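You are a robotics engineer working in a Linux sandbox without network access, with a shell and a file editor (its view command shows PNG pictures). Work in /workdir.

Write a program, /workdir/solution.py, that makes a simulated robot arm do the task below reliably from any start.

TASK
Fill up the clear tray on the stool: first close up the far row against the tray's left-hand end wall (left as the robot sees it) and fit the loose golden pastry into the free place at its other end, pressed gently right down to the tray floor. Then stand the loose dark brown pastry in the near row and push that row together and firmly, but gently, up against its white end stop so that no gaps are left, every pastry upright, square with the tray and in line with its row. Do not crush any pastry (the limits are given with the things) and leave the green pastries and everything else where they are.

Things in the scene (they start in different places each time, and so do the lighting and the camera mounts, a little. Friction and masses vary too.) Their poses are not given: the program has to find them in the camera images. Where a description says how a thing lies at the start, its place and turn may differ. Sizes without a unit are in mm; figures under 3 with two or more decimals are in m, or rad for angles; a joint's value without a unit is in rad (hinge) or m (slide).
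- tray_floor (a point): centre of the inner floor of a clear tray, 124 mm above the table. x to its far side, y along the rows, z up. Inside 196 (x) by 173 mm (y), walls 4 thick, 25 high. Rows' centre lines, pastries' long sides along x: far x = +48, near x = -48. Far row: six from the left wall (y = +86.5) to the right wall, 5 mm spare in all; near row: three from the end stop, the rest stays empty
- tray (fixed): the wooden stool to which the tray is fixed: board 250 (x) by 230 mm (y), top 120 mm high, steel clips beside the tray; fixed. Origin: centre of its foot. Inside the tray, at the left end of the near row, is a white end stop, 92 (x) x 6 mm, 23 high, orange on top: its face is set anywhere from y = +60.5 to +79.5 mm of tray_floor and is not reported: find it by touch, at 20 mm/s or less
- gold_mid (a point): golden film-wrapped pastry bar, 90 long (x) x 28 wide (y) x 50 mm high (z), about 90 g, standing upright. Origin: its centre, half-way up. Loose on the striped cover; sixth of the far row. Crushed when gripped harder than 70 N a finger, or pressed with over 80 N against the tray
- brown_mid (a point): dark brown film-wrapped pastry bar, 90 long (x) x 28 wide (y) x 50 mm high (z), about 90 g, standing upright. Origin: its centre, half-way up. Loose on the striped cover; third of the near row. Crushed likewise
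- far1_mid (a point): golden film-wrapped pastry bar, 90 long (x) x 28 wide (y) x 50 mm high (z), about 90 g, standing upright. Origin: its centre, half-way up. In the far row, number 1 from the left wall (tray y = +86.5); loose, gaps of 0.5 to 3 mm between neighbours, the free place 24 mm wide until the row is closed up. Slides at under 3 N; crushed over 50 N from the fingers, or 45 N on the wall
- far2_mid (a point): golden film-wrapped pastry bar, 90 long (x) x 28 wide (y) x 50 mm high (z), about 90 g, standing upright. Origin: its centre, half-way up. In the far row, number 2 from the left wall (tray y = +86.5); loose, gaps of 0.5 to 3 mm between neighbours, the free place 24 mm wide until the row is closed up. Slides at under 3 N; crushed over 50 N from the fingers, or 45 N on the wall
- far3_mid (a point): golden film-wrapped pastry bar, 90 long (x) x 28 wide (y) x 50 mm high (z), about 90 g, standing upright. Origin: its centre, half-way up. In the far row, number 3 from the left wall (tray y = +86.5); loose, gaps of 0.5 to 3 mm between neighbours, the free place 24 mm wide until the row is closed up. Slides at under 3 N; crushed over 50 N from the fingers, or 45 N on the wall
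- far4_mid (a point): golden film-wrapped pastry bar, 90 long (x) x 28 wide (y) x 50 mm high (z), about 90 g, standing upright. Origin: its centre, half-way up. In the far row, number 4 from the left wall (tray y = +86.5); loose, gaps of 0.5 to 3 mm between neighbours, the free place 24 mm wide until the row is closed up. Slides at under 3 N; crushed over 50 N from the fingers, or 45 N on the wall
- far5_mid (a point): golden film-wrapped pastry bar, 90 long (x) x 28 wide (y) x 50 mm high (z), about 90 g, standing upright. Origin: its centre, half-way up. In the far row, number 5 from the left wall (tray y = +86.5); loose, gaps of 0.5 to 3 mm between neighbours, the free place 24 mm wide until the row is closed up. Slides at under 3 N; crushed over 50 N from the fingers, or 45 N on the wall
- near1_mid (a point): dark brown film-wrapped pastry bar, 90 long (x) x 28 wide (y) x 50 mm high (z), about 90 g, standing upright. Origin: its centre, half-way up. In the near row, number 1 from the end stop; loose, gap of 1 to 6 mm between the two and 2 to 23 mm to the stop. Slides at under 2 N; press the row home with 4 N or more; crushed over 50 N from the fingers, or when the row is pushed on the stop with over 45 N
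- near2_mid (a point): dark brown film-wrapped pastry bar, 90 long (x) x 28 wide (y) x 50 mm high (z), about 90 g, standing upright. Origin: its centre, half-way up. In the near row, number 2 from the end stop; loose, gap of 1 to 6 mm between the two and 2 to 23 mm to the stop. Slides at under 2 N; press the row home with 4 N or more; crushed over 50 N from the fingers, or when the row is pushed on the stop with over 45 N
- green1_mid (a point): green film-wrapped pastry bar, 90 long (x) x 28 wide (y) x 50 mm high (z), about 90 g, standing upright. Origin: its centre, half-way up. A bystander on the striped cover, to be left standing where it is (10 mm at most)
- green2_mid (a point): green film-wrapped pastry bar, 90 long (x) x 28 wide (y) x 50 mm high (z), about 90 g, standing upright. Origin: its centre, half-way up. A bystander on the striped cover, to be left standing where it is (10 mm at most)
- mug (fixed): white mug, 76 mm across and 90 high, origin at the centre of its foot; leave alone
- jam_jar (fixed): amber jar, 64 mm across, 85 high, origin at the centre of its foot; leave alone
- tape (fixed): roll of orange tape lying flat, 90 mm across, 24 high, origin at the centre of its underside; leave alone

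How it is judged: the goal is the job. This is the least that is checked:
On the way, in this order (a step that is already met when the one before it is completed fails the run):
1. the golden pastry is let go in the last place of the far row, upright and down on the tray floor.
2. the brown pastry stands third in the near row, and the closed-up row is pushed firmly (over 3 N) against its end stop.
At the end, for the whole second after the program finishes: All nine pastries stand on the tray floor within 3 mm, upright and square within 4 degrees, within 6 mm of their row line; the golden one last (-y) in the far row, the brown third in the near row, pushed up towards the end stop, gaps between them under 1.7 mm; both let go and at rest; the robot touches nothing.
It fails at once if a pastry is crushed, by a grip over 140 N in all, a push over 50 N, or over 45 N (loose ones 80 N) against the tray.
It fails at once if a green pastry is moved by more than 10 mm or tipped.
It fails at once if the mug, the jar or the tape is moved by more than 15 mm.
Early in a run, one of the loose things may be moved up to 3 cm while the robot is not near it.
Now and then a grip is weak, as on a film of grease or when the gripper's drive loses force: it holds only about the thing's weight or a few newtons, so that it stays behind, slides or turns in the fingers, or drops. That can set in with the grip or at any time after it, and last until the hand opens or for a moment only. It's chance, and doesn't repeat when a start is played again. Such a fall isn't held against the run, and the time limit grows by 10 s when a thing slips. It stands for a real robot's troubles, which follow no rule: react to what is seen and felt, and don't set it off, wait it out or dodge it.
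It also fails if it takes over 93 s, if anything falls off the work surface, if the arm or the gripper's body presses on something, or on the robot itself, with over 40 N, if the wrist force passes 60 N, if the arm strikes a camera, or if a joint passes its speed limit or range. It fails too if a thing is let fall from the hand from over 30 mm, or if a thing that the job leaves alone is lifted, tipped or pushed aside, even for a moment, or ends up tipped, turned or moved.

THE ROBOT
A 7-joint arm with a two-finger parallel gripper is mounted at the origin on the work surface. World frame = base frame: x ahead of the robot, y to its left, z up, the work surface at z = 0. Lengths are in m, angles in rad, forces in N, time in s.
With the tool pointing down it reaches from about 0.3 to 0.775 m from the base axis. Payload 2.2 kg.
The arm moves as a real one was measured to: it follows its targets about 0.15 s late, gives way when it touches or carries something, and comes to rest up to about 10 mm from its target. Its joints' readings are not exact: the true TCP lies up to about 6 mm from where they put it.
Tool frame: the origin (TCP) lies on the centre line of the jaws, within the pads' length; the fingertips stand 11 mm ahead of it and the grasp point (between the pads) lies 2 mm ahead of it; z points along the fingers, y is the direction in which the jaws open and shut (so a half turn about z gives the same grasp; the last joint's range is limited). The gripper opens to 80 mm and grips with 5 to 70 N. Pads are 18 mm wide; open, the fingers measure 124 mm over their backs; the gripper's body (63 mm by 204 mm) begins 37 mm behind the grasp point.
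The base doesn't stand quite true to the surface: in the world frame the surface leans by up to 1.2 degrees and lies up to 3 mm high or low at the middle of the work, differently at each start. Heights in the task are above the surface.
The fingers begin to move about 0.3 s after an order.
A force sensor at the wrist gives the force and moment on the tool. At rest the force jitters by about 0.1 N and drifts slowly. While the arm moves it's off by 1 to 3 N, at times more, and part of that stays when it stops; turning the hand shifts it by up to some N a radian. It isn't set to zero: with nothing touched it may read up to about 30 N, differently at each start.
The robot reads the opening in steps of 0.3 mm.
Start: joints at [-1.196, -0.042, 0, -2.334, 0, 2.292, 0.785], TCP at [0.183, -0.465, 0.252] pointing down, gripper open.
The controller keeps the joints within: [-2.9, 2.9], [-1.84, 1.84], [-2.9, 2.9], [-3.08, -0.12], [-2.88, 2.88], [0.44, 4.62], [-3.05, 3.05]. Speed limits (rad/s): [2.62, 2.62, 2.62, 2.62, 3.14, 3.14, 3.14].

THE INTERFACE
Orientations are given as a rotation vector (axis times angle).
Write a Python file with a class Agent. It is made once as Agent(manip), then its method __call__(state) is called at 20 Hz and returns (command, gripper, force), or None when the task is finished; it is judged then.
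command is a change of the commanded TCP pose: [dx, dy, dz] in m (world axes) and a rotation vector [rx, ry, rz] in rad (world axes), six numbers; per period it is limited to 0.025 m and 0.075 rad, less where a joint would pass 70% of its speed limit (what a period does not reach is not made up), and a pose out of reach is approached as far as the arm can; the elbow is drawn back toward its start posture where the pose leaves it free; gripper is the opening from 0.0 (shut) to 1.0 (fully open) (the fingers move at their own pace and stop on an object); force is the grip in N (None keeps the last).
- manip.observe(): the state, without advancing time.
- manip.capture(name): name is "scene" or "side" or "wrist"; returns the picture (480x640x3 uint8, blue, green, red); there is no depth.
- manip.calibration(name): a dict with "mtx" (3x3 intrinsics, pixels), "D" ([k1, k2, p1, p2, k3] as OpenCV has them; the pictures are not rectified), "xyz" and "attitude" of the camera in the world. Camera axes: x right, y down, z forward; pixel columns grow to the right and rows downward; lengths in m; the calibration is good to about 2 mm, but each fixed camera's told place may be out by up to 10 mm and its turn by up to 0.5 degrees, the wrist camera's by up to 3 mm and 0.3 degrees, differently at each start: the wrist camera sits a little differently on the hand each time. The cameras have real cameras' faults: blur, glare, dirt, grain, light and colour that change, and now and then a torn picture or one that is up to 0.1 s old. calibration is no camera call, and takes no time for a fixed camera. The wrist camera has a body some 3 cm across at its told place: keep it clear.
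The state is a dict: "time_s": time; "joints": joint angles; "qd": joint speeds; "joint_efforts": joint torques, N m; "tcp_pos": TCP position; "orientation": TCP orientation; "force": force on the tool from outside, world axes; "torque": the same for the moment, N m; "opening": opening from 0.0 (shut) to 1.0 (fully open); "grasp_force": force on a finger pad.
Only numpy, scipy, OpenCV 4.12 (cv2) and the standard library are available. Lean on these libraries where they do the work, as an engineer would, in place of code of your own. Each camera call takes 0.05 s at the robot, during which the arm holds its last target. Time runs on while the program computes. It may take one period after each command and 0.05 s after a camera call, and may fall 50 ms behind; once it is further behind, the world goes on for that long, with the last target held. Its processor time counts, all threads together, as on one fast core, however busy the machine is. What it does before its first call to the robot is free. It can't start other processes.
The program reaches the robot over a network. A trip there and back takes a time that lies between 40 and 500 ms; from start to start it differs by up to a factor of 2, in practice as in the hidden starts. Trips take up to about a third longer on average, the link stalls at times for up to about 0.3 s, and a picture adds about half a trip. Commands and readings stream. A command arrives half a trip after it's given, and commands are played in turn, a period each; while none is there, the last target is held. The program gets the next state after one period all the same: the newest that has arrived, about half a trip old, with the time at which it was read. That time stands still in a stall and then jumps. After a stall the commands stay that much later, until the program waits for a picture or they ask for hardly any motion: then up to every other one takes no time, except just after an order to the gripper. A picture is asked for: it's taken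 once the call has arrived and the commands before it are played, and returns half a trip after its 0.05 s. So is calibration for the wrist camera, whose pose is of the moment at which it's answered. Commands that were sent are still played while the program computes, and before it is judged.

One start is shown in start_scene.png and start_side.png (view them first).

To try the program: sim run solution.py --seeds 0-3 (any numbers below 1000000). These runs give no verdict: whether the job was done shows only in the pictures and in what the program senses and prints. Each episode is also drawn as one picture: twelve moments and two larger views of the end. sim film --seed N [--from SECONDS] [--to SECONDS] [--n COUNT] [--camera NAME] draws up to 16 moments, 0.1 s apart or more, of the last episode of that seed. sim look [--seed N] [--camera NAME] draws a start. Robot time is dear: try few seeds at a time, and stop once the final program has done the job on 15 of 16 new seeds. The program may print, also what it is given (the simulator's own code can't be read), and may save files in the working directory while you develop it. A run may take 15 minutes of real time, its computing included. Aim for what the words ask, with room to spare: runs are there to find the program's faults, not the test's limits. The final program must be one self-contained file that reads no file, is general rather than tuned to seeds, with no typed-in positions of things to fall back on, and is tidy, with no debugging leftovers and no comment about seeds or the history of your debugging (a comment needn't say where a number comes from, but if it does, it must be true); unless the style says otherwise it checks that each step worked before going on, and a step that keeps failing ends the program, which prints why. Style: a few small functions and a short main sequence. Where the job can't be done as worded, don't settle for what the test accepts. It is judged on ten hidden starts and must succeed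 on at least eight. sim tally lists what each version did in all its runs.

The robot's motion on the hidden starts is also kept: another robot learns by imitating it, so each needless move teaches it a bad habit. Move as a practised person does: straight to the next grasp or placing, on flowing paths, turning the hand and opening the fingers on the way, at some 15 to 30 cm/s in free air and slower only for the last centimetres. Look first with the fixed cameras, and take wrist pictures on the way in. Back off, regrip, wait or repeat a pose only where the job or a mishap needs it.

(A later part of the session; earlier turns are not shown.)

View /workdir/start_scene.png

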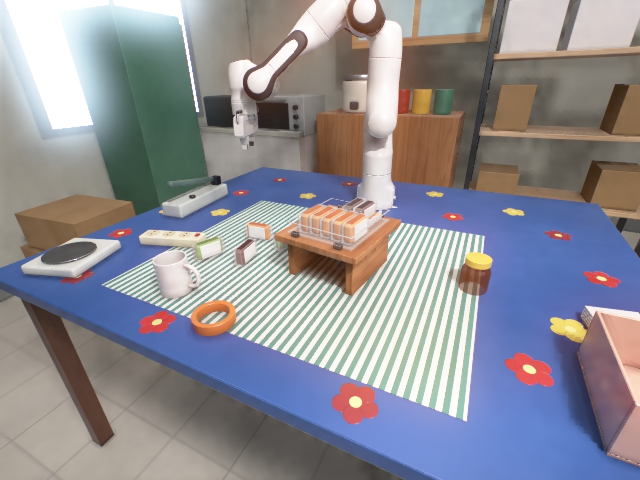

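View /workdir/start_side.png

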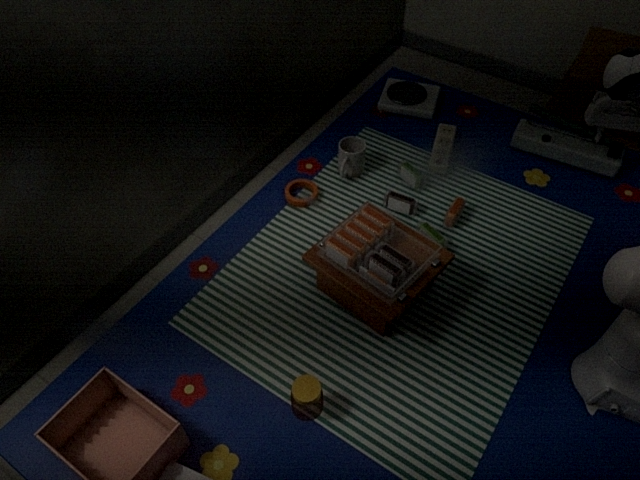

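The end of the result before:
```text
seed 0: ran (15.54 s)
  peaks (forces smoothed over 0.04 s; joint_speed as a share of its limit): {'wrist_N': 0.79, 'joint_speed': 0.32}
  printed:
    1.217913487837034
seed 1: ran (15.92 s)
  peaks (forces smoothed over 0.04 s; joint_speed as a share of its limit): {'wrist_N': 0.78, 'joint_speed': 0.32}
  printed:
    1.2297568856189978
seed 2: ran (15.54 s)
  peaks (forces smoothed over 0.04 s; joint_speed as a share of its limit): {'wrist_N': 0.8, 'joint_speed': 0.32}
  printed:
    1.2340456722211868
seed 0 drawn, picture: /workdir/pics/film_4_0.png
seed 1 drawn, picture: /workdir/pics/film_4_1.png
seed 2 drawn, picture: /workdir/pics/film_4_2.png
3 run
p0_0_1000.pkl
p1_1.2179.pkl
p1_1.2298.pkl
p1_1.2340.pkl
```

```bash
cd /workdir; python3 -c "import matplotlib; print(matplotlib.__version__)"; cat > a1.py <<'E'
import pickle,glob,cv2,numpy as np
from scipy.spatial.transform import Rotation as Ro
np.set_printoptions(precision=2,suppress=True,linewidth=170)
rows=[]
for k,f in enumerate(sorted(glob.glob('data/p1*'))):
    log,sh=pickle.load(open(f,'rb'))
    rows.append(np.hstack([sh[i][1] for i in (4,5,6)]))
    for n,im,c,st in sh:
        if n=='wrist':
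            R=Ro.from_rotvec(st['orientation'])
            print(R.inv().apply(c['xyz']-st['tcp_pos'])*1000,np.degrees((R.inv()*Ro.from_rotvec(c['attitude'])).as_rotvec()))
    if k==0:
      for st,p,r in log[::2]:
        print('%.2f'%st['time_s'],p*1000,(st['tcp_pos']-p)*1000,np.degrees((Ro.from_rotvec(st['orientation'])*Ro.from_rotvec(r).inv()).as_rotvec()),st['force'],'%.1f'%(st['opening']*80))
cv2.imwrite('pics/a.png',np.vstack(rows))
E
python3 a1.py
```

View /workdir/pics/a.png

```text
[ 74.05  13.93 -81.25] [-15.53 -15.5   89.04]
[ 74.07  13.86 -81.23] [-15.53 -15.5   89.03]
[ 74.02  13.83 -81.29] [-15.51 -15.52  89.04]
[ 74.04  13.95 -81.23] [-15.53 -15.5   89.04]
[ 74.03  13.93 -81.24] [-15.53 -15.5   89.04]
0.00 [ 183.03 -463.87  251.21] [-0.4  -0.35  0.  ] [ 0.    0.   -0.09] [  6.85  13.42 -22.5 ] 79.9
0.57 [ 186.11 -461.13  251.2 ] [-3.49 -3.12  0.03] [-0.  -0.  -0.8] [  6.79  13.25 -22.56] 79.9
0.67 [ 192.01 -455.89  251.18] [-9.36 -8.32  0.02] [ 0.    0.   -2.16] [  6.63  13.4  -22.47] 79.9
0.77 [ 200.45 -448.38  251.14] [-16.56 -15.14  -0.14] [ 0.03  0.02 -3.94] [  5.55  12.92 -21.94] 79.9
0.87 [ 211.16 -438.86  251.1 ] [-22.2  -21.59  -1.1 ] [ 0.14  0.1  -5.73] [  5.87  12.63 -22.82] 79.9
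0.97 [ 223.87 -427.58  251.05] [-25.7  -27.19  -2.8 ] [ 0.34  0.24 -7.29] [  5.44  12.57 -23.11] 79.9
1.07 [ 238.29 -414.76  250.99] [-28.45 -32.05  -4.48] [ 0.54  0.41 -8.57] [  6.09  14.13 -22.72] 79.9
1.17 [ 254.16 -400.66  250.92] [-31.31 -35.95  -5.12] [ 0.63  0.58 -9.64] [  6.46  12.96 -23.25] 79.9
1.27 [ 271.2  -385.52  250.85] [-34.14 -38.76  -4.79] [  0.62   0.72 -10.51] [  5.47  13.36 -22.65] 79.9
1.37 [ 289.13 -369.59  250.78] [-36.62 -40.48  -4.18] [  0.54   0.88 -11.19] [  5.53  14.73 -23.15] 79.9
1.47 [ 307.68 -353.11  250.7 ] [-38.65 -41.44  -3.67] [  0.42   1.05 -11.68] [  5.57  13.22 -22.85] 79.9
1.57 [ 326.57 -336.33  250.63] [-40.14 -41.82  -3.35] [  0.3    1.21 -12.  ] [  4.58  13.38 -22.39] 79.9
1.67 [ 345.53 -319.48  250.55] [-40.94 -41.64  -3.15] [  0.22   1.27 -12.2 ] [  5.56  12.59 -22.36] 79.9
1.77 [ 364.29 -302.81  250.47] [-41.14 -41.    -2.96] [  0.16   1.29 -12.24] [  4.31  14.72 -23.14] 79.9
1.87 [ 382.56 -286.58  250.4 ] [-41.36 -39.3   -3.03] [  0.11   1.31 -12.11] [  5.08  12.78 -22.34] 79.9
1.97 [ 400.08 -271.01  250.33] [-42.02 -36.47  -2.94] [  0.01   1.34 -11.83] [  5.04  12.23 -22.99] 79.9
2.07 [ 416.56 -256.36  250.26] [-42.25 -33.34  -1.6 ] [ -0.21   1.24 -11.38] [  4.19  12.4  -23.05] 79.9
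2.17 [ 431.74 -242.88  250.2 ] [-41.65 -30.01   0.9 ] [ -0.5    0.99 -10.77] [  3.06  12.87 -22.92] 79.9
2.27 [ 445.34 -230.79  250.14] [-39.85 -26.44   2.8 ] [ -0.66   0.71 -10.02] [  3.31  13.33 -21.69] 79.9
2.37 [ 457.09 -220.36  250.09] [-36.74 -22.72   3.22] [-0.62  0.5  -9.12] [  2.72  12.75 -22.75] 79.9
2.47 [ 466.7  -211.82  250.05] [-32.33 -18.81   2.72] [-0.44  0.33 -8.07] [  3.08  12.75 -22.44] 79.9
2.57 [ 473.9  -205.42  250.02] [-26.77 -14.55   2.03] [-0.21  0.15 -6.85] [  3.06  12.   -22.2 ] 79.9
2.67 [ 478.43 -201.39  250.01] [-20.37  -9.73   1.45] [ 0.01 -0.03 -5.45] [  3.01  12.2  -22.8 ] 79.9
2.77 [ 480. -200.  250.] [-13.21  -4.24   1.05] [ 0.19 -0.19 -3.86] [  3.63  12.92 -23.31] 79.9
2.87 [ 480. -200.  250.] [-6.98  0.63  0.7 ] [ 0.33 -0.32 -2.44] [  2.93  11.61 -22.49] 79.9
2.97 [ 480. -200.  250.] [-3.53  3.12  0.39] [ 0.41 -0.38 -1.62] [  3.11  12.18 -22.29] 79.9
3.07 [ 480. -200.  250.] [-2.73  3.09  0.12] [ 0.44 -0.39 -1.3 ] [  2.74  11.91 -22.69] 79.9
3.17 [ 480. -200.  250.] [-3.07  2.    0.16] [ 0.43 -0.39 -1.21] [  2.33  11.48 -22.89] 79.9
3.27 [ 480. -200.  250.] [-3.26  1.53  0.16] [ 0.43 -0.39 -1.16] [  2.58  11.53 -22.53] 79.9
3.52 [ 480.17 -197.47  250.59] [-3.19 -0.44 -0.45] [ 0.43 -0.39 -1.08] [  2.53  11.69 -22.67] 79.9
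3.62 [ 480.65 -190.24  252.28] [-3.66 -7.65 -2.12] [ 0.42 -0.39 -1.08] [  2.4   11.6  -22.59] 79.9
3.73 [ 481.41 -178.89  254.93] [ -4.09 -18.19  -4.79] [ 0.43 -0.39 -0.99] [  1.91  11.05 -22.63] 79.9
3.83 [ 482.4  -163.99  258.4 ] [ -3.44 -29.02  -8.27] [ 0.43 -0.38 -0.5 ] [  2.77  10.68 -22.47] 79.9
3.92 [ 483.59 -146.1   262.58] [ -1.26 -38.39 -12.4 ] [ 0.43 -0.39  0.27] [  2.    11.07 -23.1 ] 79.9
4.03 [ 484.95 -125.8   267.31] [  2.08 -46.29 -15.98] [ 0.37 -0.47  0.7 ] [  2.18  11.47 -22.85] 79.9
4.12 [ 486.42 -103.65  272.48] [  4.81 -52.28 -17.69] [ 0.26 -0.47  0.98] [  2.74   9.81 -23.24] 79.9
4.22 [487.99 -80.22 277.95] [  5.82 -56.   -18.13] [ 0.07 -0.38  1.2 ] [  2.78  10.1  -22.38] 79.9
4.33 [489.59 -56.08 283.58] [  5.69 -57.86 -17.84] [-0.2  -0.31  1.39] [  2.04  11.23 -22.45] 79.9
4.42 [491.21 -31.8  289.25] [  5.08 -58.26 -17.36] [-0.35 -0.32  1.49] [  1.6   11.23 -22.86] 79.9
4.53 [492.8   -7.94 294.81] [  4.42 -57.54 -16.83] [-0.43 -0.39  1.54] [  2.92  12.29 -23.11] 79.9
4.62 [494.33  14.92 300.15] [  3.68 -55.7  -16.46] [-0.47 -0.49  1.57] [  3.42  10.86 -22.57] 79.9
4.72 [495.75  36.22 305.12] [  2.3  -52.73 -16.6 ] [-0.53 -0.63  1.57] [  2.65  11.45 -22.59] 79.9
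4.83 [497.03  55.38 309.59] [  1.02 -48.62 -16.19] [-0.59 -0.78  1.56] [  2.57  11.6  -23.43] 79.9
4.92 [498.12  71.85 313.43] [  0.58 -43.28 -14.67] [-0.63 -0.94  1.53] [  2.68  11.84 -22.04] 79.9
5.03 [499.    85.05 316.51] [  0.55 -36.8  -12.63] [-0.63 -1.06  1.48] [  2.91  11.61 -22.87] 79.9
5.12 [499.63  94.4  318.69] [  0.23 -29.17 -10.01] [-0.62 -1.16  1.4 ] [  1.26  11.7  -23.21] 79.9
5.22 [499.96  99.35 319.85] [ -0.18 -20.25  -6.89] [-0.58 -1.26  1.29] [  3.22  11.16 -22.55] 79.9
5.33 [500. 100. 320.] [ -0.52 -10.54  -3.66] [-0.54 -1.33  1.18] [  2.33  11.93 -23.09] 79.9
5.42 [500. 100. 320.] [-0.9  -3.93 -1.57] [-0.51 -1.36  1.08] [  2.25  12.1  -22.67] 79.9
5.53 [500. 100. 320.] [-1.18 -1.66 -0.88] [-0.48 -1.35  0.97] [  2.45  11.81 -22.48] 79.9
5.62 [500. 100. 320.] [-1.11 -2.65 -0.91] [-0.41 -1.3   0.83] [  2.26  11.58 -22.61] 79.9
5.72 [500. 100. 320.] [-0.91 -3.71 -1.14] [-0.32 -1.26  0.71] [  2.7   11.08 -22.47] 79.9
5.83 [500.03 100.   319.95] [-0.95 -3.68 -1.31] [-0.24 -1.21  0.82] [  2.57  11.31 -22.67] 79.9
6.08 [500.23 100.   319.53] [-1.35 -2.7  -0.79] [-0.09 -1.2   1.77] [  2.52  11.63 -22.71] 79.9
6.18 [500.63 100.   318.74] [-1.74 -2.72 -0.  ] [-0.08 -1.19  3.48] [  2.46  11.52 -22.54] 79.9
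6.28 [501.2 100.  317.6] [-2.3  -2.78  0.99] [-0.06 -1.17  5.52] [  2.14  11.47 -22.57] 79.9
6.38 [501.92 100.   316.16] [-3.04 -2.74  1.9 ] [-0.01 -1.1   7.56] [  2.56  11.46 -22.52] 77.3
6.48 [502.77 100.   314.45] [-3.94 -2.56  2.64] [ 0.05 -0.98  9.47] [  2.18  11.51 -22.52] 68.3
6.58 [503.74 100.   312.51] [-4.82 -2.42  3.26] [ 0.11 -0.83 11.17] [  2.33  11.53 -22.59] 58.5
6.68 [504.81 100.   310.38] [-5.63 -2.28  3.87] [ 0.19 -0.65 12.64] [  3.65  11.92 -22.1 ] 48.7
6.78 [505.96 100.   308.09] [-6.45 -2.17  4.4 ] [ 0.28 -0.46 13.88] [  2.81  11.96 -22.59] 38.6
6.88 [507.16 100.   305.67] [-7.24 -2.04  4.85] [ 0.38 -0.24 14.89] [  3.72  12.47 -21.51] 30.0
6.98 [508.41 100.   303.18] [-8.   -1.94  5.24] [ 0.48 -0.01 15.66] [  3.73  12.77 -22.09] 28.2
7.08 [509.68 100.   300.64] [-8.75 -1.82  5.55] [ 0.57  0.23 16.19] [  4.01  13.01 -22.09] 27.9
7.18 [510.96 100.   298.09] [-9.42 -1.86  5.78] [ 0.62  0.48 16.5 ] [  3.9   13.51 -21.88] 27.9
7.28 [512.22 100.   295.56] [-10.02  -1.93   5.91] [ 0.63  0.73 16.59] [  4.68  13.14 -22.64] 27.9
7.38 [513.45 100.   293.11] [-10.21  -1.97   5.95] [ 0.64  0.86 16.44] [  4.88  13.56 -22.13] 27.9
7.48 [514.62 100.   290.75] [-10.17  -1.94   5.73] [ 0.64  0.93 16.05] [  5.35  13.88 -22.48] 27.9
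7.58 [515.73 100.   288.53] [-10.05  -1.93   5.38] [ 0.64  0.97 15.43] [  6.41  13.53 -22.87] 27.9
7.68 [516.75 100.   286.49] [-9.87 -1.87  5.01] [ 0.64  1.01 14.58] [  5.42  13.47 -22.28] 27.9
7.78 [517.67 100.   284.66] [-9.65 -1.86  4.55] [ 0.65  1.04 13.49] [  6.86  13.97 -22.69] 27.9
7.88 [518.46 100.   283.08] [-9.37 -1.83  4.07] [ 0.64  1.07 12.16] [  7.03  13.85 -21.9 ] 27.9
7.98 [519.11 100.   281.79] [-9.04 -1.81  3.48] [ 0.64  1.1  10.59] [  6.57  13.08 -22.51] 27.9
8.08 [519.59 100.   280.82] [-8.65 -1.76  2.8 ] [0.64 1.12 8.79] [  7.59  13.59 -22.39] 27.9
8.18 [519.89 100.   280.21] [-8.21 -1.71  2.02] [0.63 1.15 6.76] [  7.64  13.48 -22.51] 27.9
8.28 [520. 100. 280.] [-7.7  -1.68  1.15] [0.62 1.17 4.48] [  8.18  13.1  -22.78] 27.9
8.38 [520. 100. 280.] [-7.24 -1.65  0.44] [0.61 1.19 2.47] [  7.85  12.84 -22.34] 27.9
8.48 [520. 100. 280.] [-7.   -1.62  0.06] [0.61 1.21 1.28] [  8.1   12.83 -22.35] 27.9
8.58 [520. 100. 280.] [-6.87 -1.62  0.09] [0.61 1.2  0.76] [  8.17  13.04 -22.68] 27.9
8.68 [520. 100. 280.] [-6.81 -1.65  0.14] [0.61 1.2  0.55] [  8.14  12.85 -22.65] 27.9
8.78 [520. 100. 280.] [-6.8  -1.62  0.17] [0.62 1.19 0.46] [  8.3   12.97 -22.62] 27.9
8.88 [520. 100. 280.] [-6.79 -1.64  0.18] [0.62 1.19 0.43] [  8.13  12.9  -22.59] 27.9
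8.98 [520. 100. 280.] [-6.8  -1.63  0.18] [0.62 1.2  0.41] [  8.09  12.86 -22.44] 27.9
9.35 [520.  100.7 280. ] [-6.81 -2.27  0.19] [0.63 1.19 0.41] [  8.25  12.87 -22.57] 27.9
9.45 [520.   101.79 280.  ] [-6.81 -3.34  0.2 ] [0.63 1.19 0.41] [  8.2   12.89 -22.58] 27.9
9.55 [520. 102. 280.] [-6.84 -3.31  0.21] [0.63 1.19 0.41] [  8.25  12.75 -22.59] 27.9
9.65 [520. 102. 280.] [-6.95 -2.37  0.25] [0.63 1.19 0.42] [  8.32  12.55 -22.37] 27.9
9.75 [520. 102. 280.] [-7.02 -1.47  0.31] [0.63 1.18 0.42] [  8.14  12.75 -22.57] 21.1
9.85 [520.   102.21 280.  ] [-7.03 -1.48  0.32] [0.63 1.18 0.42] [  8.25  12.83 -22.41] 11.6
9.95 [520.  103.3 280. ] [-6.97 -2.87  0.26] [0.63 1.19 0.39] [  8.2   12.78 -22.48] 2.4
10.05 [520. 104. 280.] [-6.92 -3.65  0.27] [0.64 1.18 0.38] [  8.14  12.64 -22.59] 0.6
10.15 [520. 104. 280.] [-6.93 -2.97  0.29] [0.64 1.18 0.4 ] [  8.27  12.95 -22.69] 0.6
10.25 [520. 104. 280.] [-6.99 -1.83  0.31] [0.64 1.18 0.42] [  7.88  12.97 -22.48] 0.6
10.35 [520. 104. 280.] [-7.01 -1.25  0.28] [0.64 1.18 0.42] [  8.26  12.79 -22.63] 0.6
10.45 [520.  103.3 280. ] [-6.97 -0.73  0.24] [0.64 1.18 0.4 ] [  8.21  12.92 -22.66] 0.6
10.55 [520.   102.21 280.  ] [-6.89  0.12  0.26] [0.65 1.18 0.37] [  8.32  12.87 -22.52] 0.6
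10.65 [520. 102. 280.] [-6.83 -0.01  0.25] [0.65 1.18 0.34] [  8.35  12.86 -22.39] 0.6
10.75 [520. 102. 280.] [-6.67 -0.85  0.24] [0.64 1.18 0.25] [  8.09  12.71 -22.32] 0.6
10.85 [520. 102. 280.] [-6.52 -1.63  0.24] [0.63 1.18 0.17] [  8.13  12.71 -22.61] 0.6
10.95 [520.   101.79 280.  ] [-6.49 -1.51  0.23] [0.64 1.18 0.16] [  8.26  12.87 -22.5 ] 0.6
11.05 [520.  100.7 280. ] [-6.53 -0.19  0.25] [0.64 1.18 0.18] [  8.38  13.   -22.54] 0.6
11.15 [520. 100. 280.] [-6.55  0.56  0.24] [0.64 1.18 0.19] [  8.07  13.04 -22.69] 0.6
11.25 [520. 100. 280.] [-6.42 -0.1   0.25] [0.63 1.18 0.13] [  8.19  13.06 -22.58] 0.6
11.35 [520. 100. 280.] [-6.22 -1.14  0.24] [0.62 1.17 0.03] [  8.04  12.78 -22.61] 0.6
11.45 [520. 100. 280.] [-6.12 -1.62  0.24] [ 0.62  1.17 -0.02] [  8.14  12.86 -22.7 ] 0.6
11.55 [520.   100.   278.94] [-6.16 -1.46  1.31] [ 0.62  1.17 -0.  ] [  8.27  13.04 -22.57] 0.6
11.65 [520.   100.   277.31] [-6.2  -1.21  2.94] [0.62 1.17 0.02] [  8.22  13.07 -22.5 ] 0.6
11.75 [520. 100. 277.] [-6.22 -1.18  3.07] [0.61 1.19 0.03] [  8.3   12.7  -22.43] 0.6
11.85 [520. 100. 277.] [-6.18 -1.26  2.06] [0.61 1.27 0.01] [  8.09  12.71 -22.37] 0.6
11.95 [520. 100. 277.] [-5.95 -1.26  0.81] [0.61 1.32 0.01] [  8.68  12.77 -22.84] 0.6
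12.05 [520.  100.7 277. ] [-5.81 -1.92  0.22] [0.6  1.34 0.01] [  8.26  12.91 -22.85] 0.6
12.30 [520.  102.1 277. ] [-5.77 -3.23  0.21] [0.61 1.32 0.03] [  8.21  12.96 -22.69] 0.6
12.40 [520.  103.5 277. ] [-5.8  -4.42  0.2 ] [0.61 1.32 0.05] [  8.07  12.84 -22.68] 0.6
12.50 [520.  104.9 277. ] [-5.95 -4.82  0.21] [0.61 1.31 0.16] [  8.32  13.06 -22.56] 0.6
12.60 [520.  106.3 277. ] [-6.18 -4.7   0.23] [0.61 1.29 0.32] [  8.46  13.15 -22.42] 0.6
12.70 [520.  107.7 277. ] [-6.4  -4.58  0.28] [0.61 1.27 0.4 ] [  8.17  12.62 -22.57] 0.6
12.80 [520.  109.1 277. ] [-6.62 -4.62  0.29] [0.61 1.26 0.44] [  8.18  13.04 -22.52] 0.6
12.90 [520.  110.5 277. ] [-6.81 -4.72  0.34] [0.61 1.24 0.45] [  8.26  12.87 -22.7 ] 0.6
13.00 [520.  111.9 277. ] [-7.   -4.8   0.34] [0.61 1.23 0.45] [  8.36  12.55 -22.59] 0.6
13.10 [520.  113.3 277. ] [-7.11 -4.85  0.35] [0.61 1.22 0.45] [  8.37  13.03 -22.72] 0.6
13.20 [520.  114.7 277. ] [-7.14 -4.86  0.37] [0.61 1.21 0.45] [  8.18  12.85 -22.35] 0.6
13.30 [520.  116.1 277. ] [-7.12 -4.89  0.37] [0.61 1.2  0.45] [  8.4   12.63 -22.88] 0.6
13.40 [520.  117.5 277. ] [-7.08 -4.88  0.34] [0.61 1.2  0.45] [  8.22  12.82 -22.59] 0.6
13.50 [520.  118.9 277. ] [-7.05 -4.9   0.33] [0.62 1.19 0.45] [  8.01  12.96 -22.66] 0.6
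13.60 [520.  120.3 277. ] [-7.03 -4.91  0.32] [0.62 1.19 0.45] [  8.15  12.84 -22.79] 0.6
13.70 [520. 121. 277.] [-7.02 -4.21  0.32] [0.62 1.18 0.45] [  8.26  12.74 -22.66] 0.6
13.80 [520. 121. 277.] [-6.99 -2.83  0.33] [0.62 1.17 0.45] [  8.06  12.51 -22.37] 0.6
13.90 [520. 121. 277.] [-6.97 -1.68  0.3 ] [0.62 1.17 0.45] [  8.03  12.95 -22.43] 0.6
14.00 [520. 121. 277.] [-6.91 -1.44  0.24] [0.62 1.17 0.44] [  8.16  13.07 -22.43] 0.6
14.10 [520. 121. 277.] [-6.8  -1.75  0.23] [0.62 1.17 0.4 ] [  8.03  12.98 -22.27] 0.6
[ 74.05  13.93 -81.26] [-15.53 -15.5   89.04]
[ 74.09  13.83 -81.26] [-15.53 -15.5   89.03]
[ 74.02  13.81 -81.31] [-15.51 -15.52  89.03]
[ 74.03  13.95 -81.24] [-15.53 -15.5   89.04]
[ 74.03  13.92 -81.25] [-15.53 -15.5   89.04]
[ 74.05  13.93 -81.26] [-15.53 -15.5   89.04]
[ 74.06  13.86 -81.24] [-15.53 -15.5   89.03]
[ 74.02  13.8  -81.31] [-15.51 -15.52  89.03]
[ 74.06  13.94 -81.24] [-15.53 -15.5   89.04]
[ 74.05  13.93 -81.25] [-15.53 -15.5   89.04]
Traceback (most recent call last):
  File "<string>", line 1, in <module>
    import matplotlib; print(matplotlib.__version__)
    ^^^^^^^^^^^^^^^^^
ModuleNotFoundError: No module named 'matplotlib'
```

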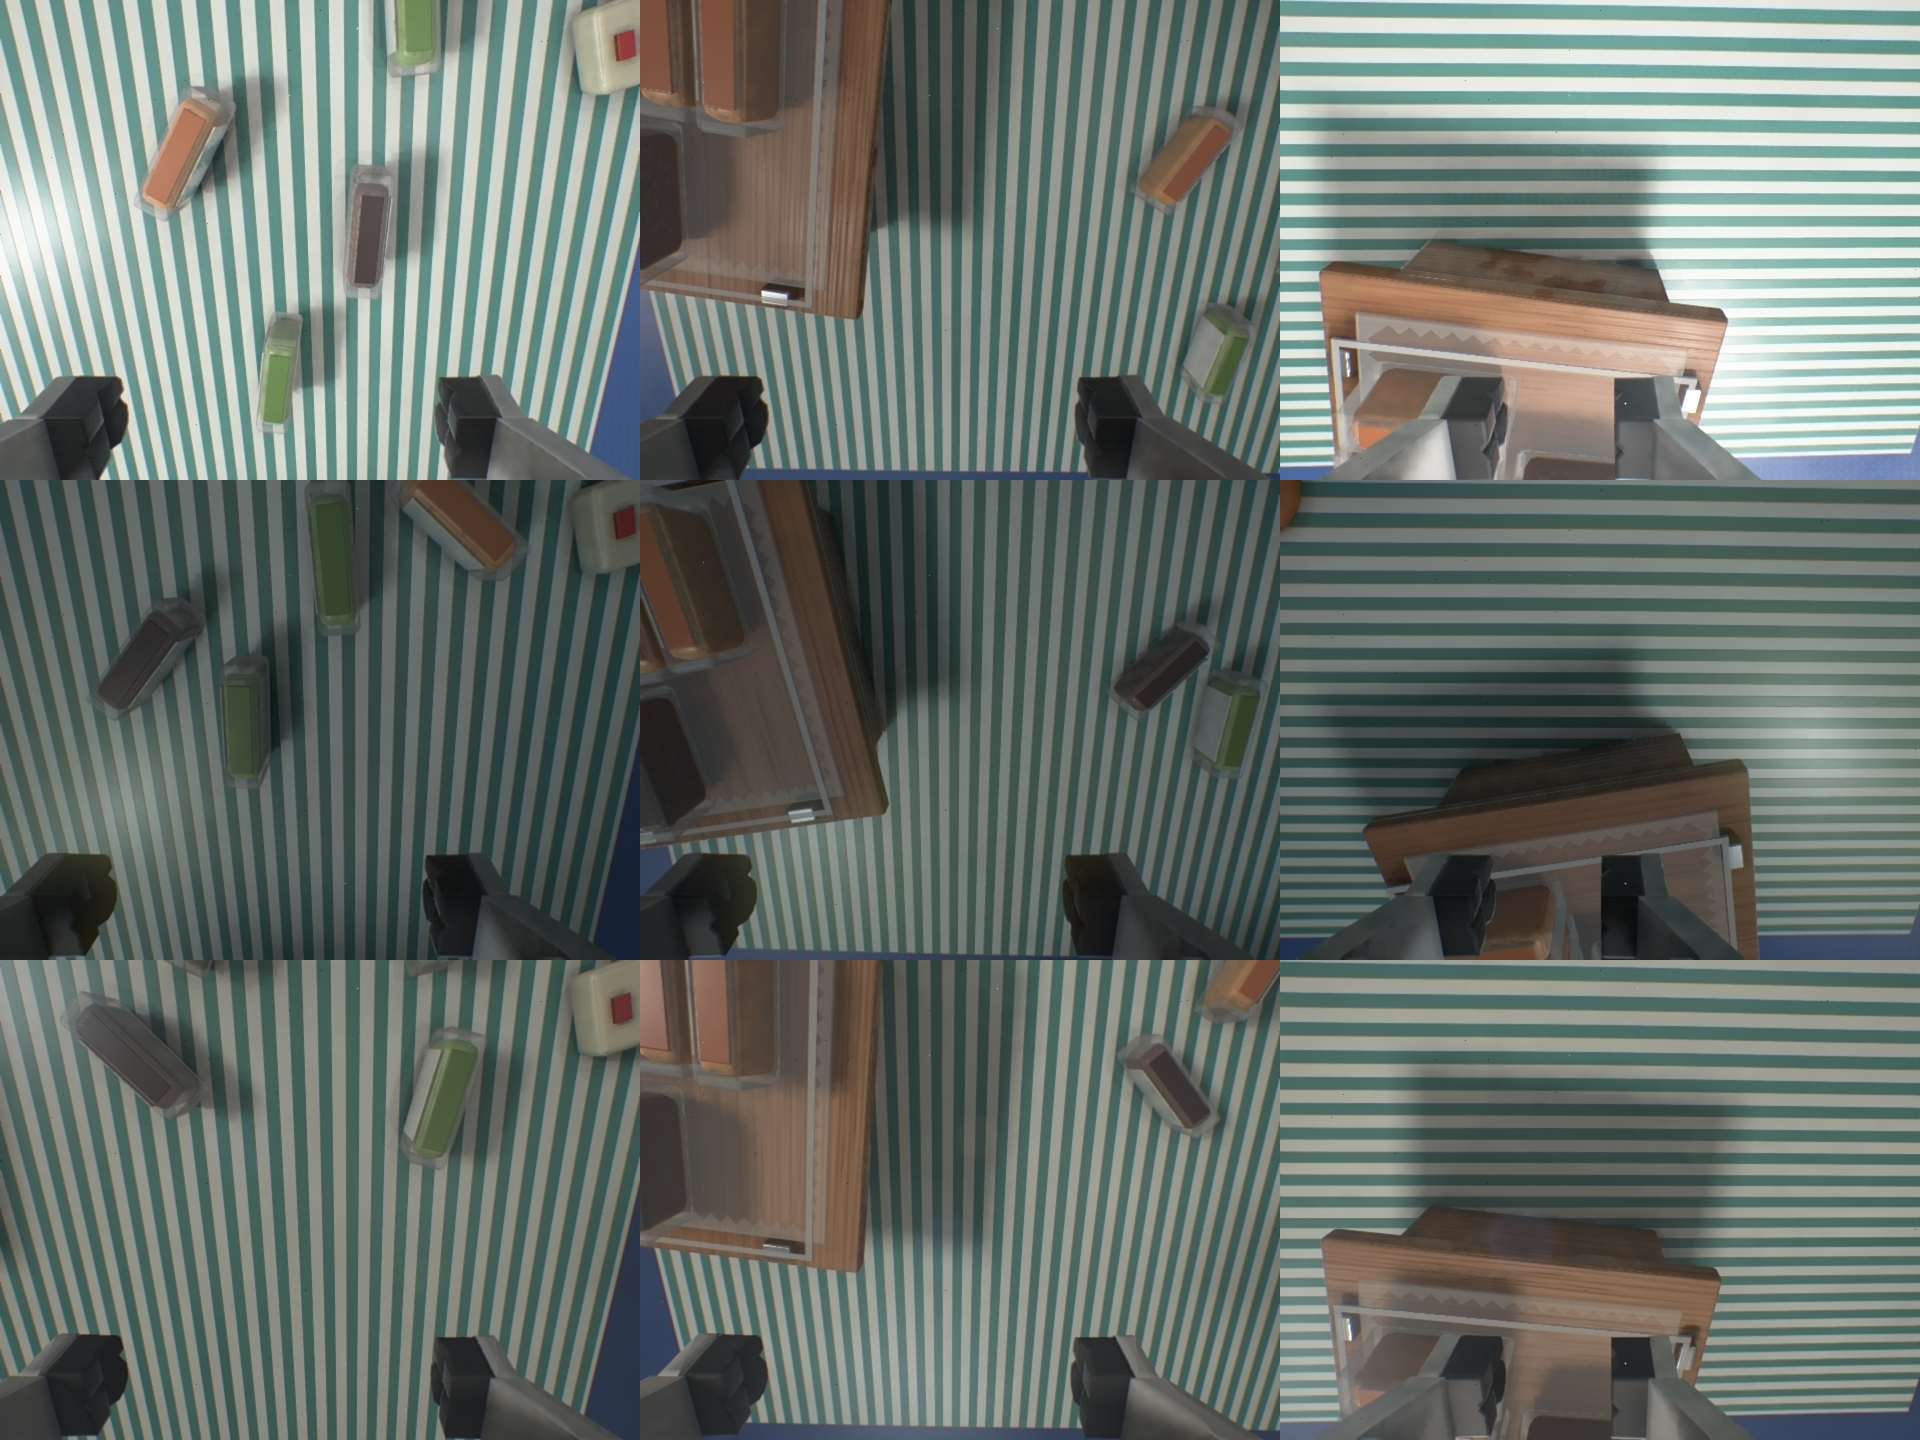

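```bash
cd /workdir; cat > a2.py <<'E'
import pickle,glob,cv2,numpy as np
S=[pickle.load(open(f,'rb'))[1] for f in sorted(glob.glob('data/p1*'))]
def z(im,x,y,w,h,s,g=1): return cv2.resize(cv2.convertScaleAbs(im[y:y+h,x:x+w],alpha=g),None,fx=s,fy=s,interpolation=cv2.INTER_CUBIC)
cv2.imwrite('pics/a.png',np.vstack([np.hstack([z(S[0][4][1],120,70,300,240,3),z(S[1][5][1],0,0,300,240,3,1.8)]),np.hstack([z(S[k][8][1],240,340,200,140,3,2) for k in range(3)]),np.hstack([z(S[k][3][1],400,340,200,140,3,2) for k in range(3)])]))
cv2.imwrite('pics/b.png',np.vstack([np.hstack([z(S[k][0][1],160,150,360,180,2.5),z(S[k][1][1],190,140,360,270,5/3,110/S[k][1][1].mean())]) for k in range(3)]))
E
python3 a2.py
```

View /workdir/pics/a.png

View /workdir/pics/b.png

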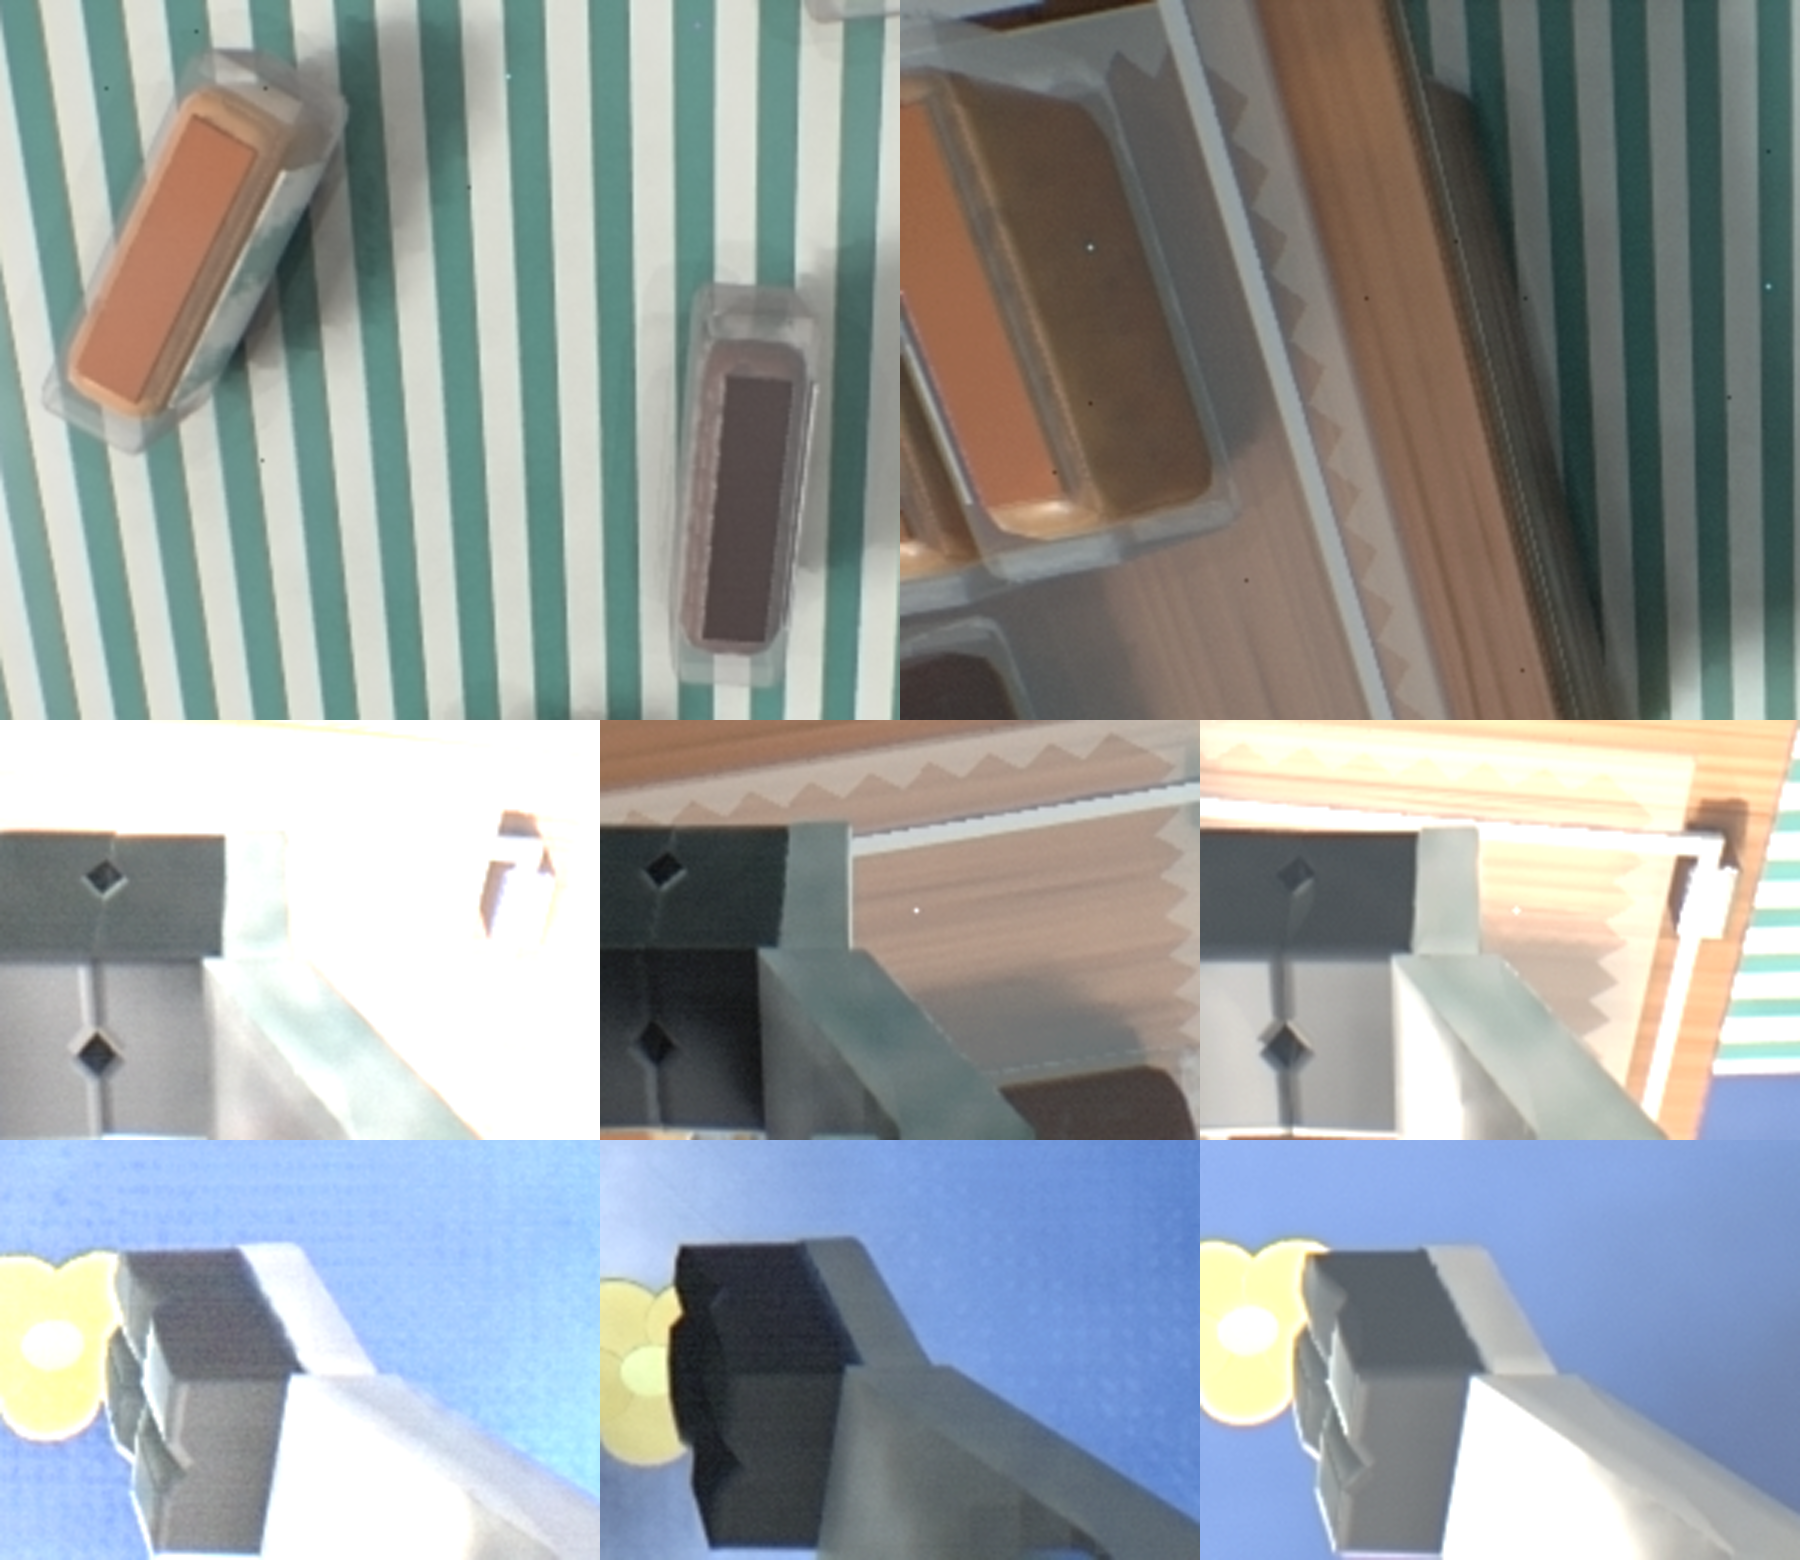

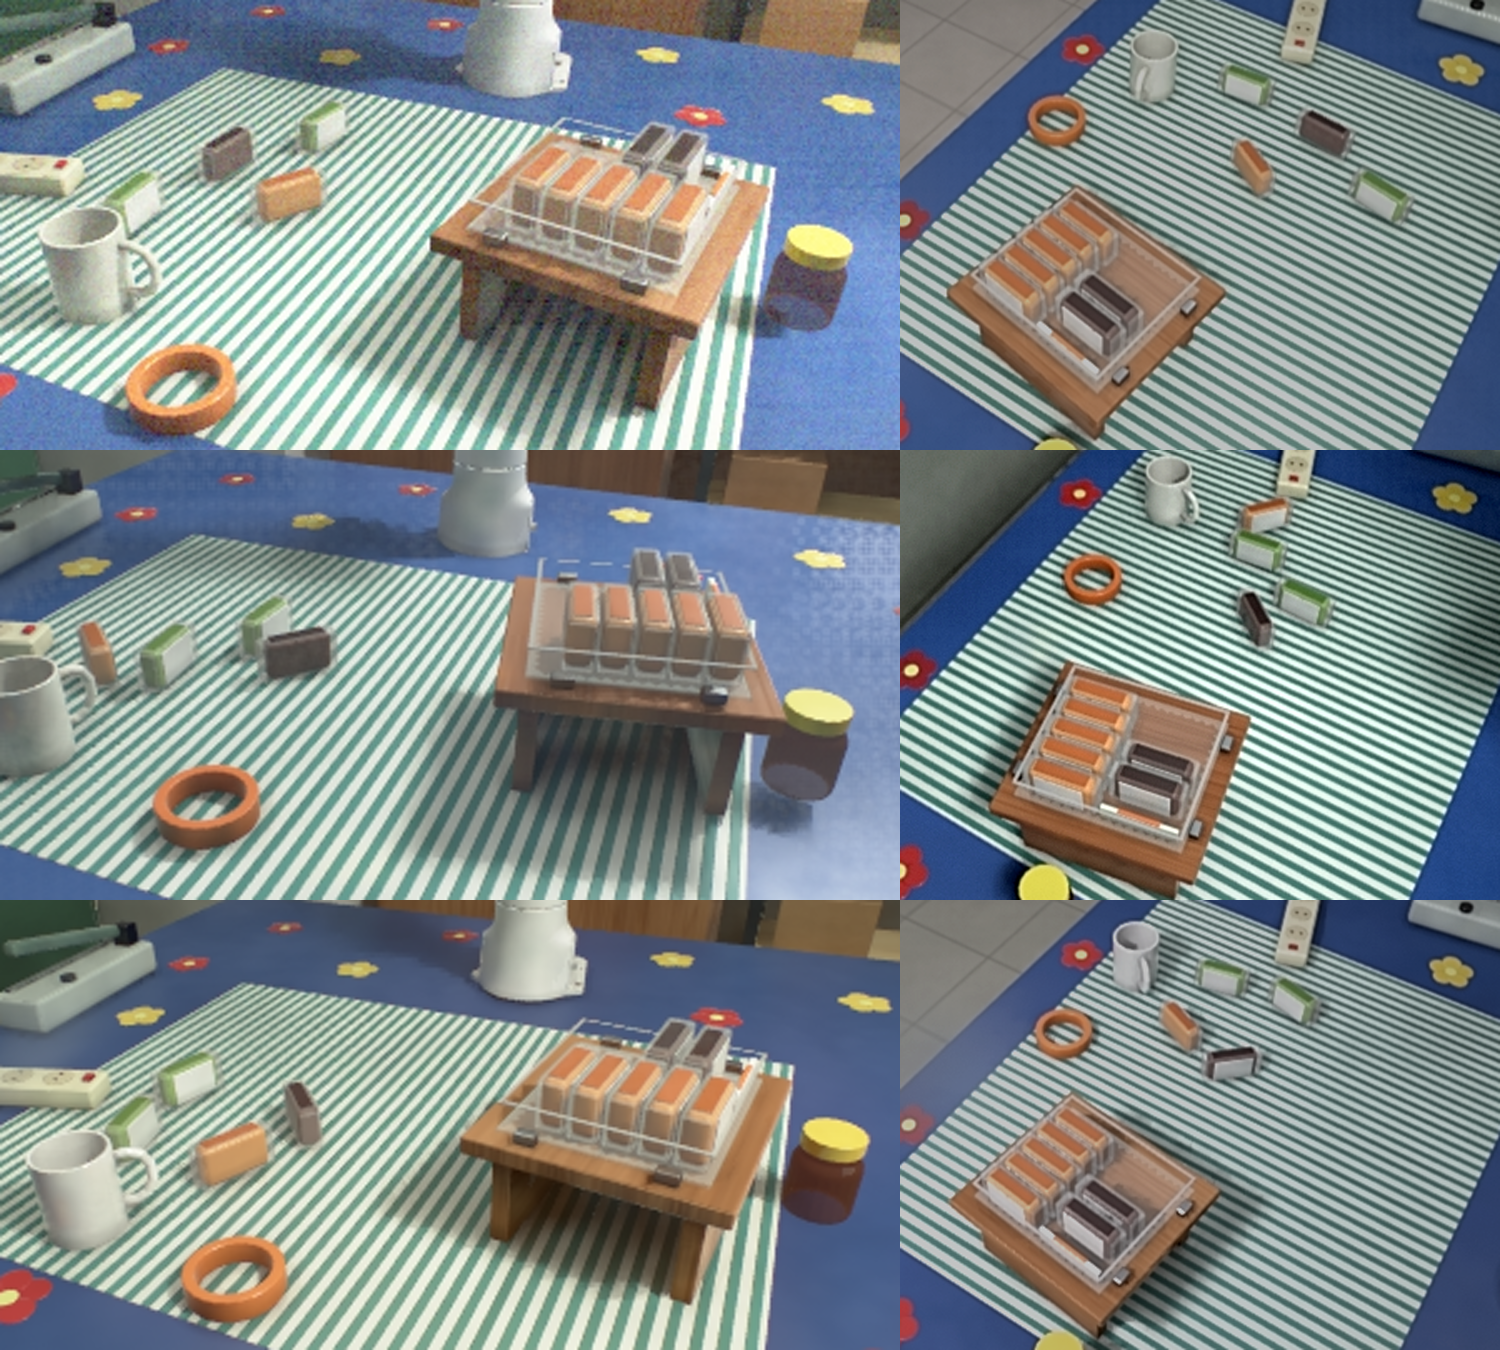

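```bash
cd /workdir; cat > probe2.py <<'E'
import pickle
class Agent:
    def __init__(s, m): s.m=m
    def __call__(s, st):
        sh=[]
        for n in ('scene','side','side','wrist'):
            im=s.m.capture(n); sh.append((n,im,s.m.calibration(n),s.m.observe()))
        pickle.dump(([],sh),open('data/p2_%.4f.pkl'%sh[0][2]['xyz'][0],'wb'))
        print('%.4f'%sh[0][2]['xyz'][0], sh[-1][3]['time_s'])
E
sim run probe2.py --seeds 3-22 | grep -E '^    |ran'| paste - -; ls data | wc -l
```

```text
seed 3: ran (1.78 s)	    1.2266 0.4667
seed 4: ran (1.92 s)	    1.2391 0.6
seed 5: ran (1.78 s)	    1.2262 0.4667
seed 6: ran (1.78 s)	    1.2273 0.4667
seed 7: ran (1.78 s)	    1.2065 0.4667
seed 8: ran (1.93 s)	    1.2565 0.6083
seed 9: ran (1.93 s)	    1.2291 0.6083
seed 10: ran (1.78 s)	    1.2274 0.4667
seed 11: ran (1.78 s)	    1.2080 0.4667
seed 12: ran (1.82 s)	    1.2170 0.5
seed 13: ran (1.87 s)	    1.2456 0.55
seed 14: ran (1.78 s)	    1.2309 0.4667
seed 15: ran (1.8 s)	    1.2167 0.4833
seed 16: ran (1.81 s)	    1.2446 0.4917
seed 17: ran (1.87 s)	    1.2305 0.5417
seed 18: ran (1.81 s)	    1.2227 0.4917
seed 19: ran (1.79 s)	    1.2402 0.475
seed 20: ran (1.78 s)	    1.2230 0.4667
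seed 21: ran (1.78 s)	    1.2265 0.4667
seed 22: ran (1.78 s)	    1.2319 0.4667
24
```

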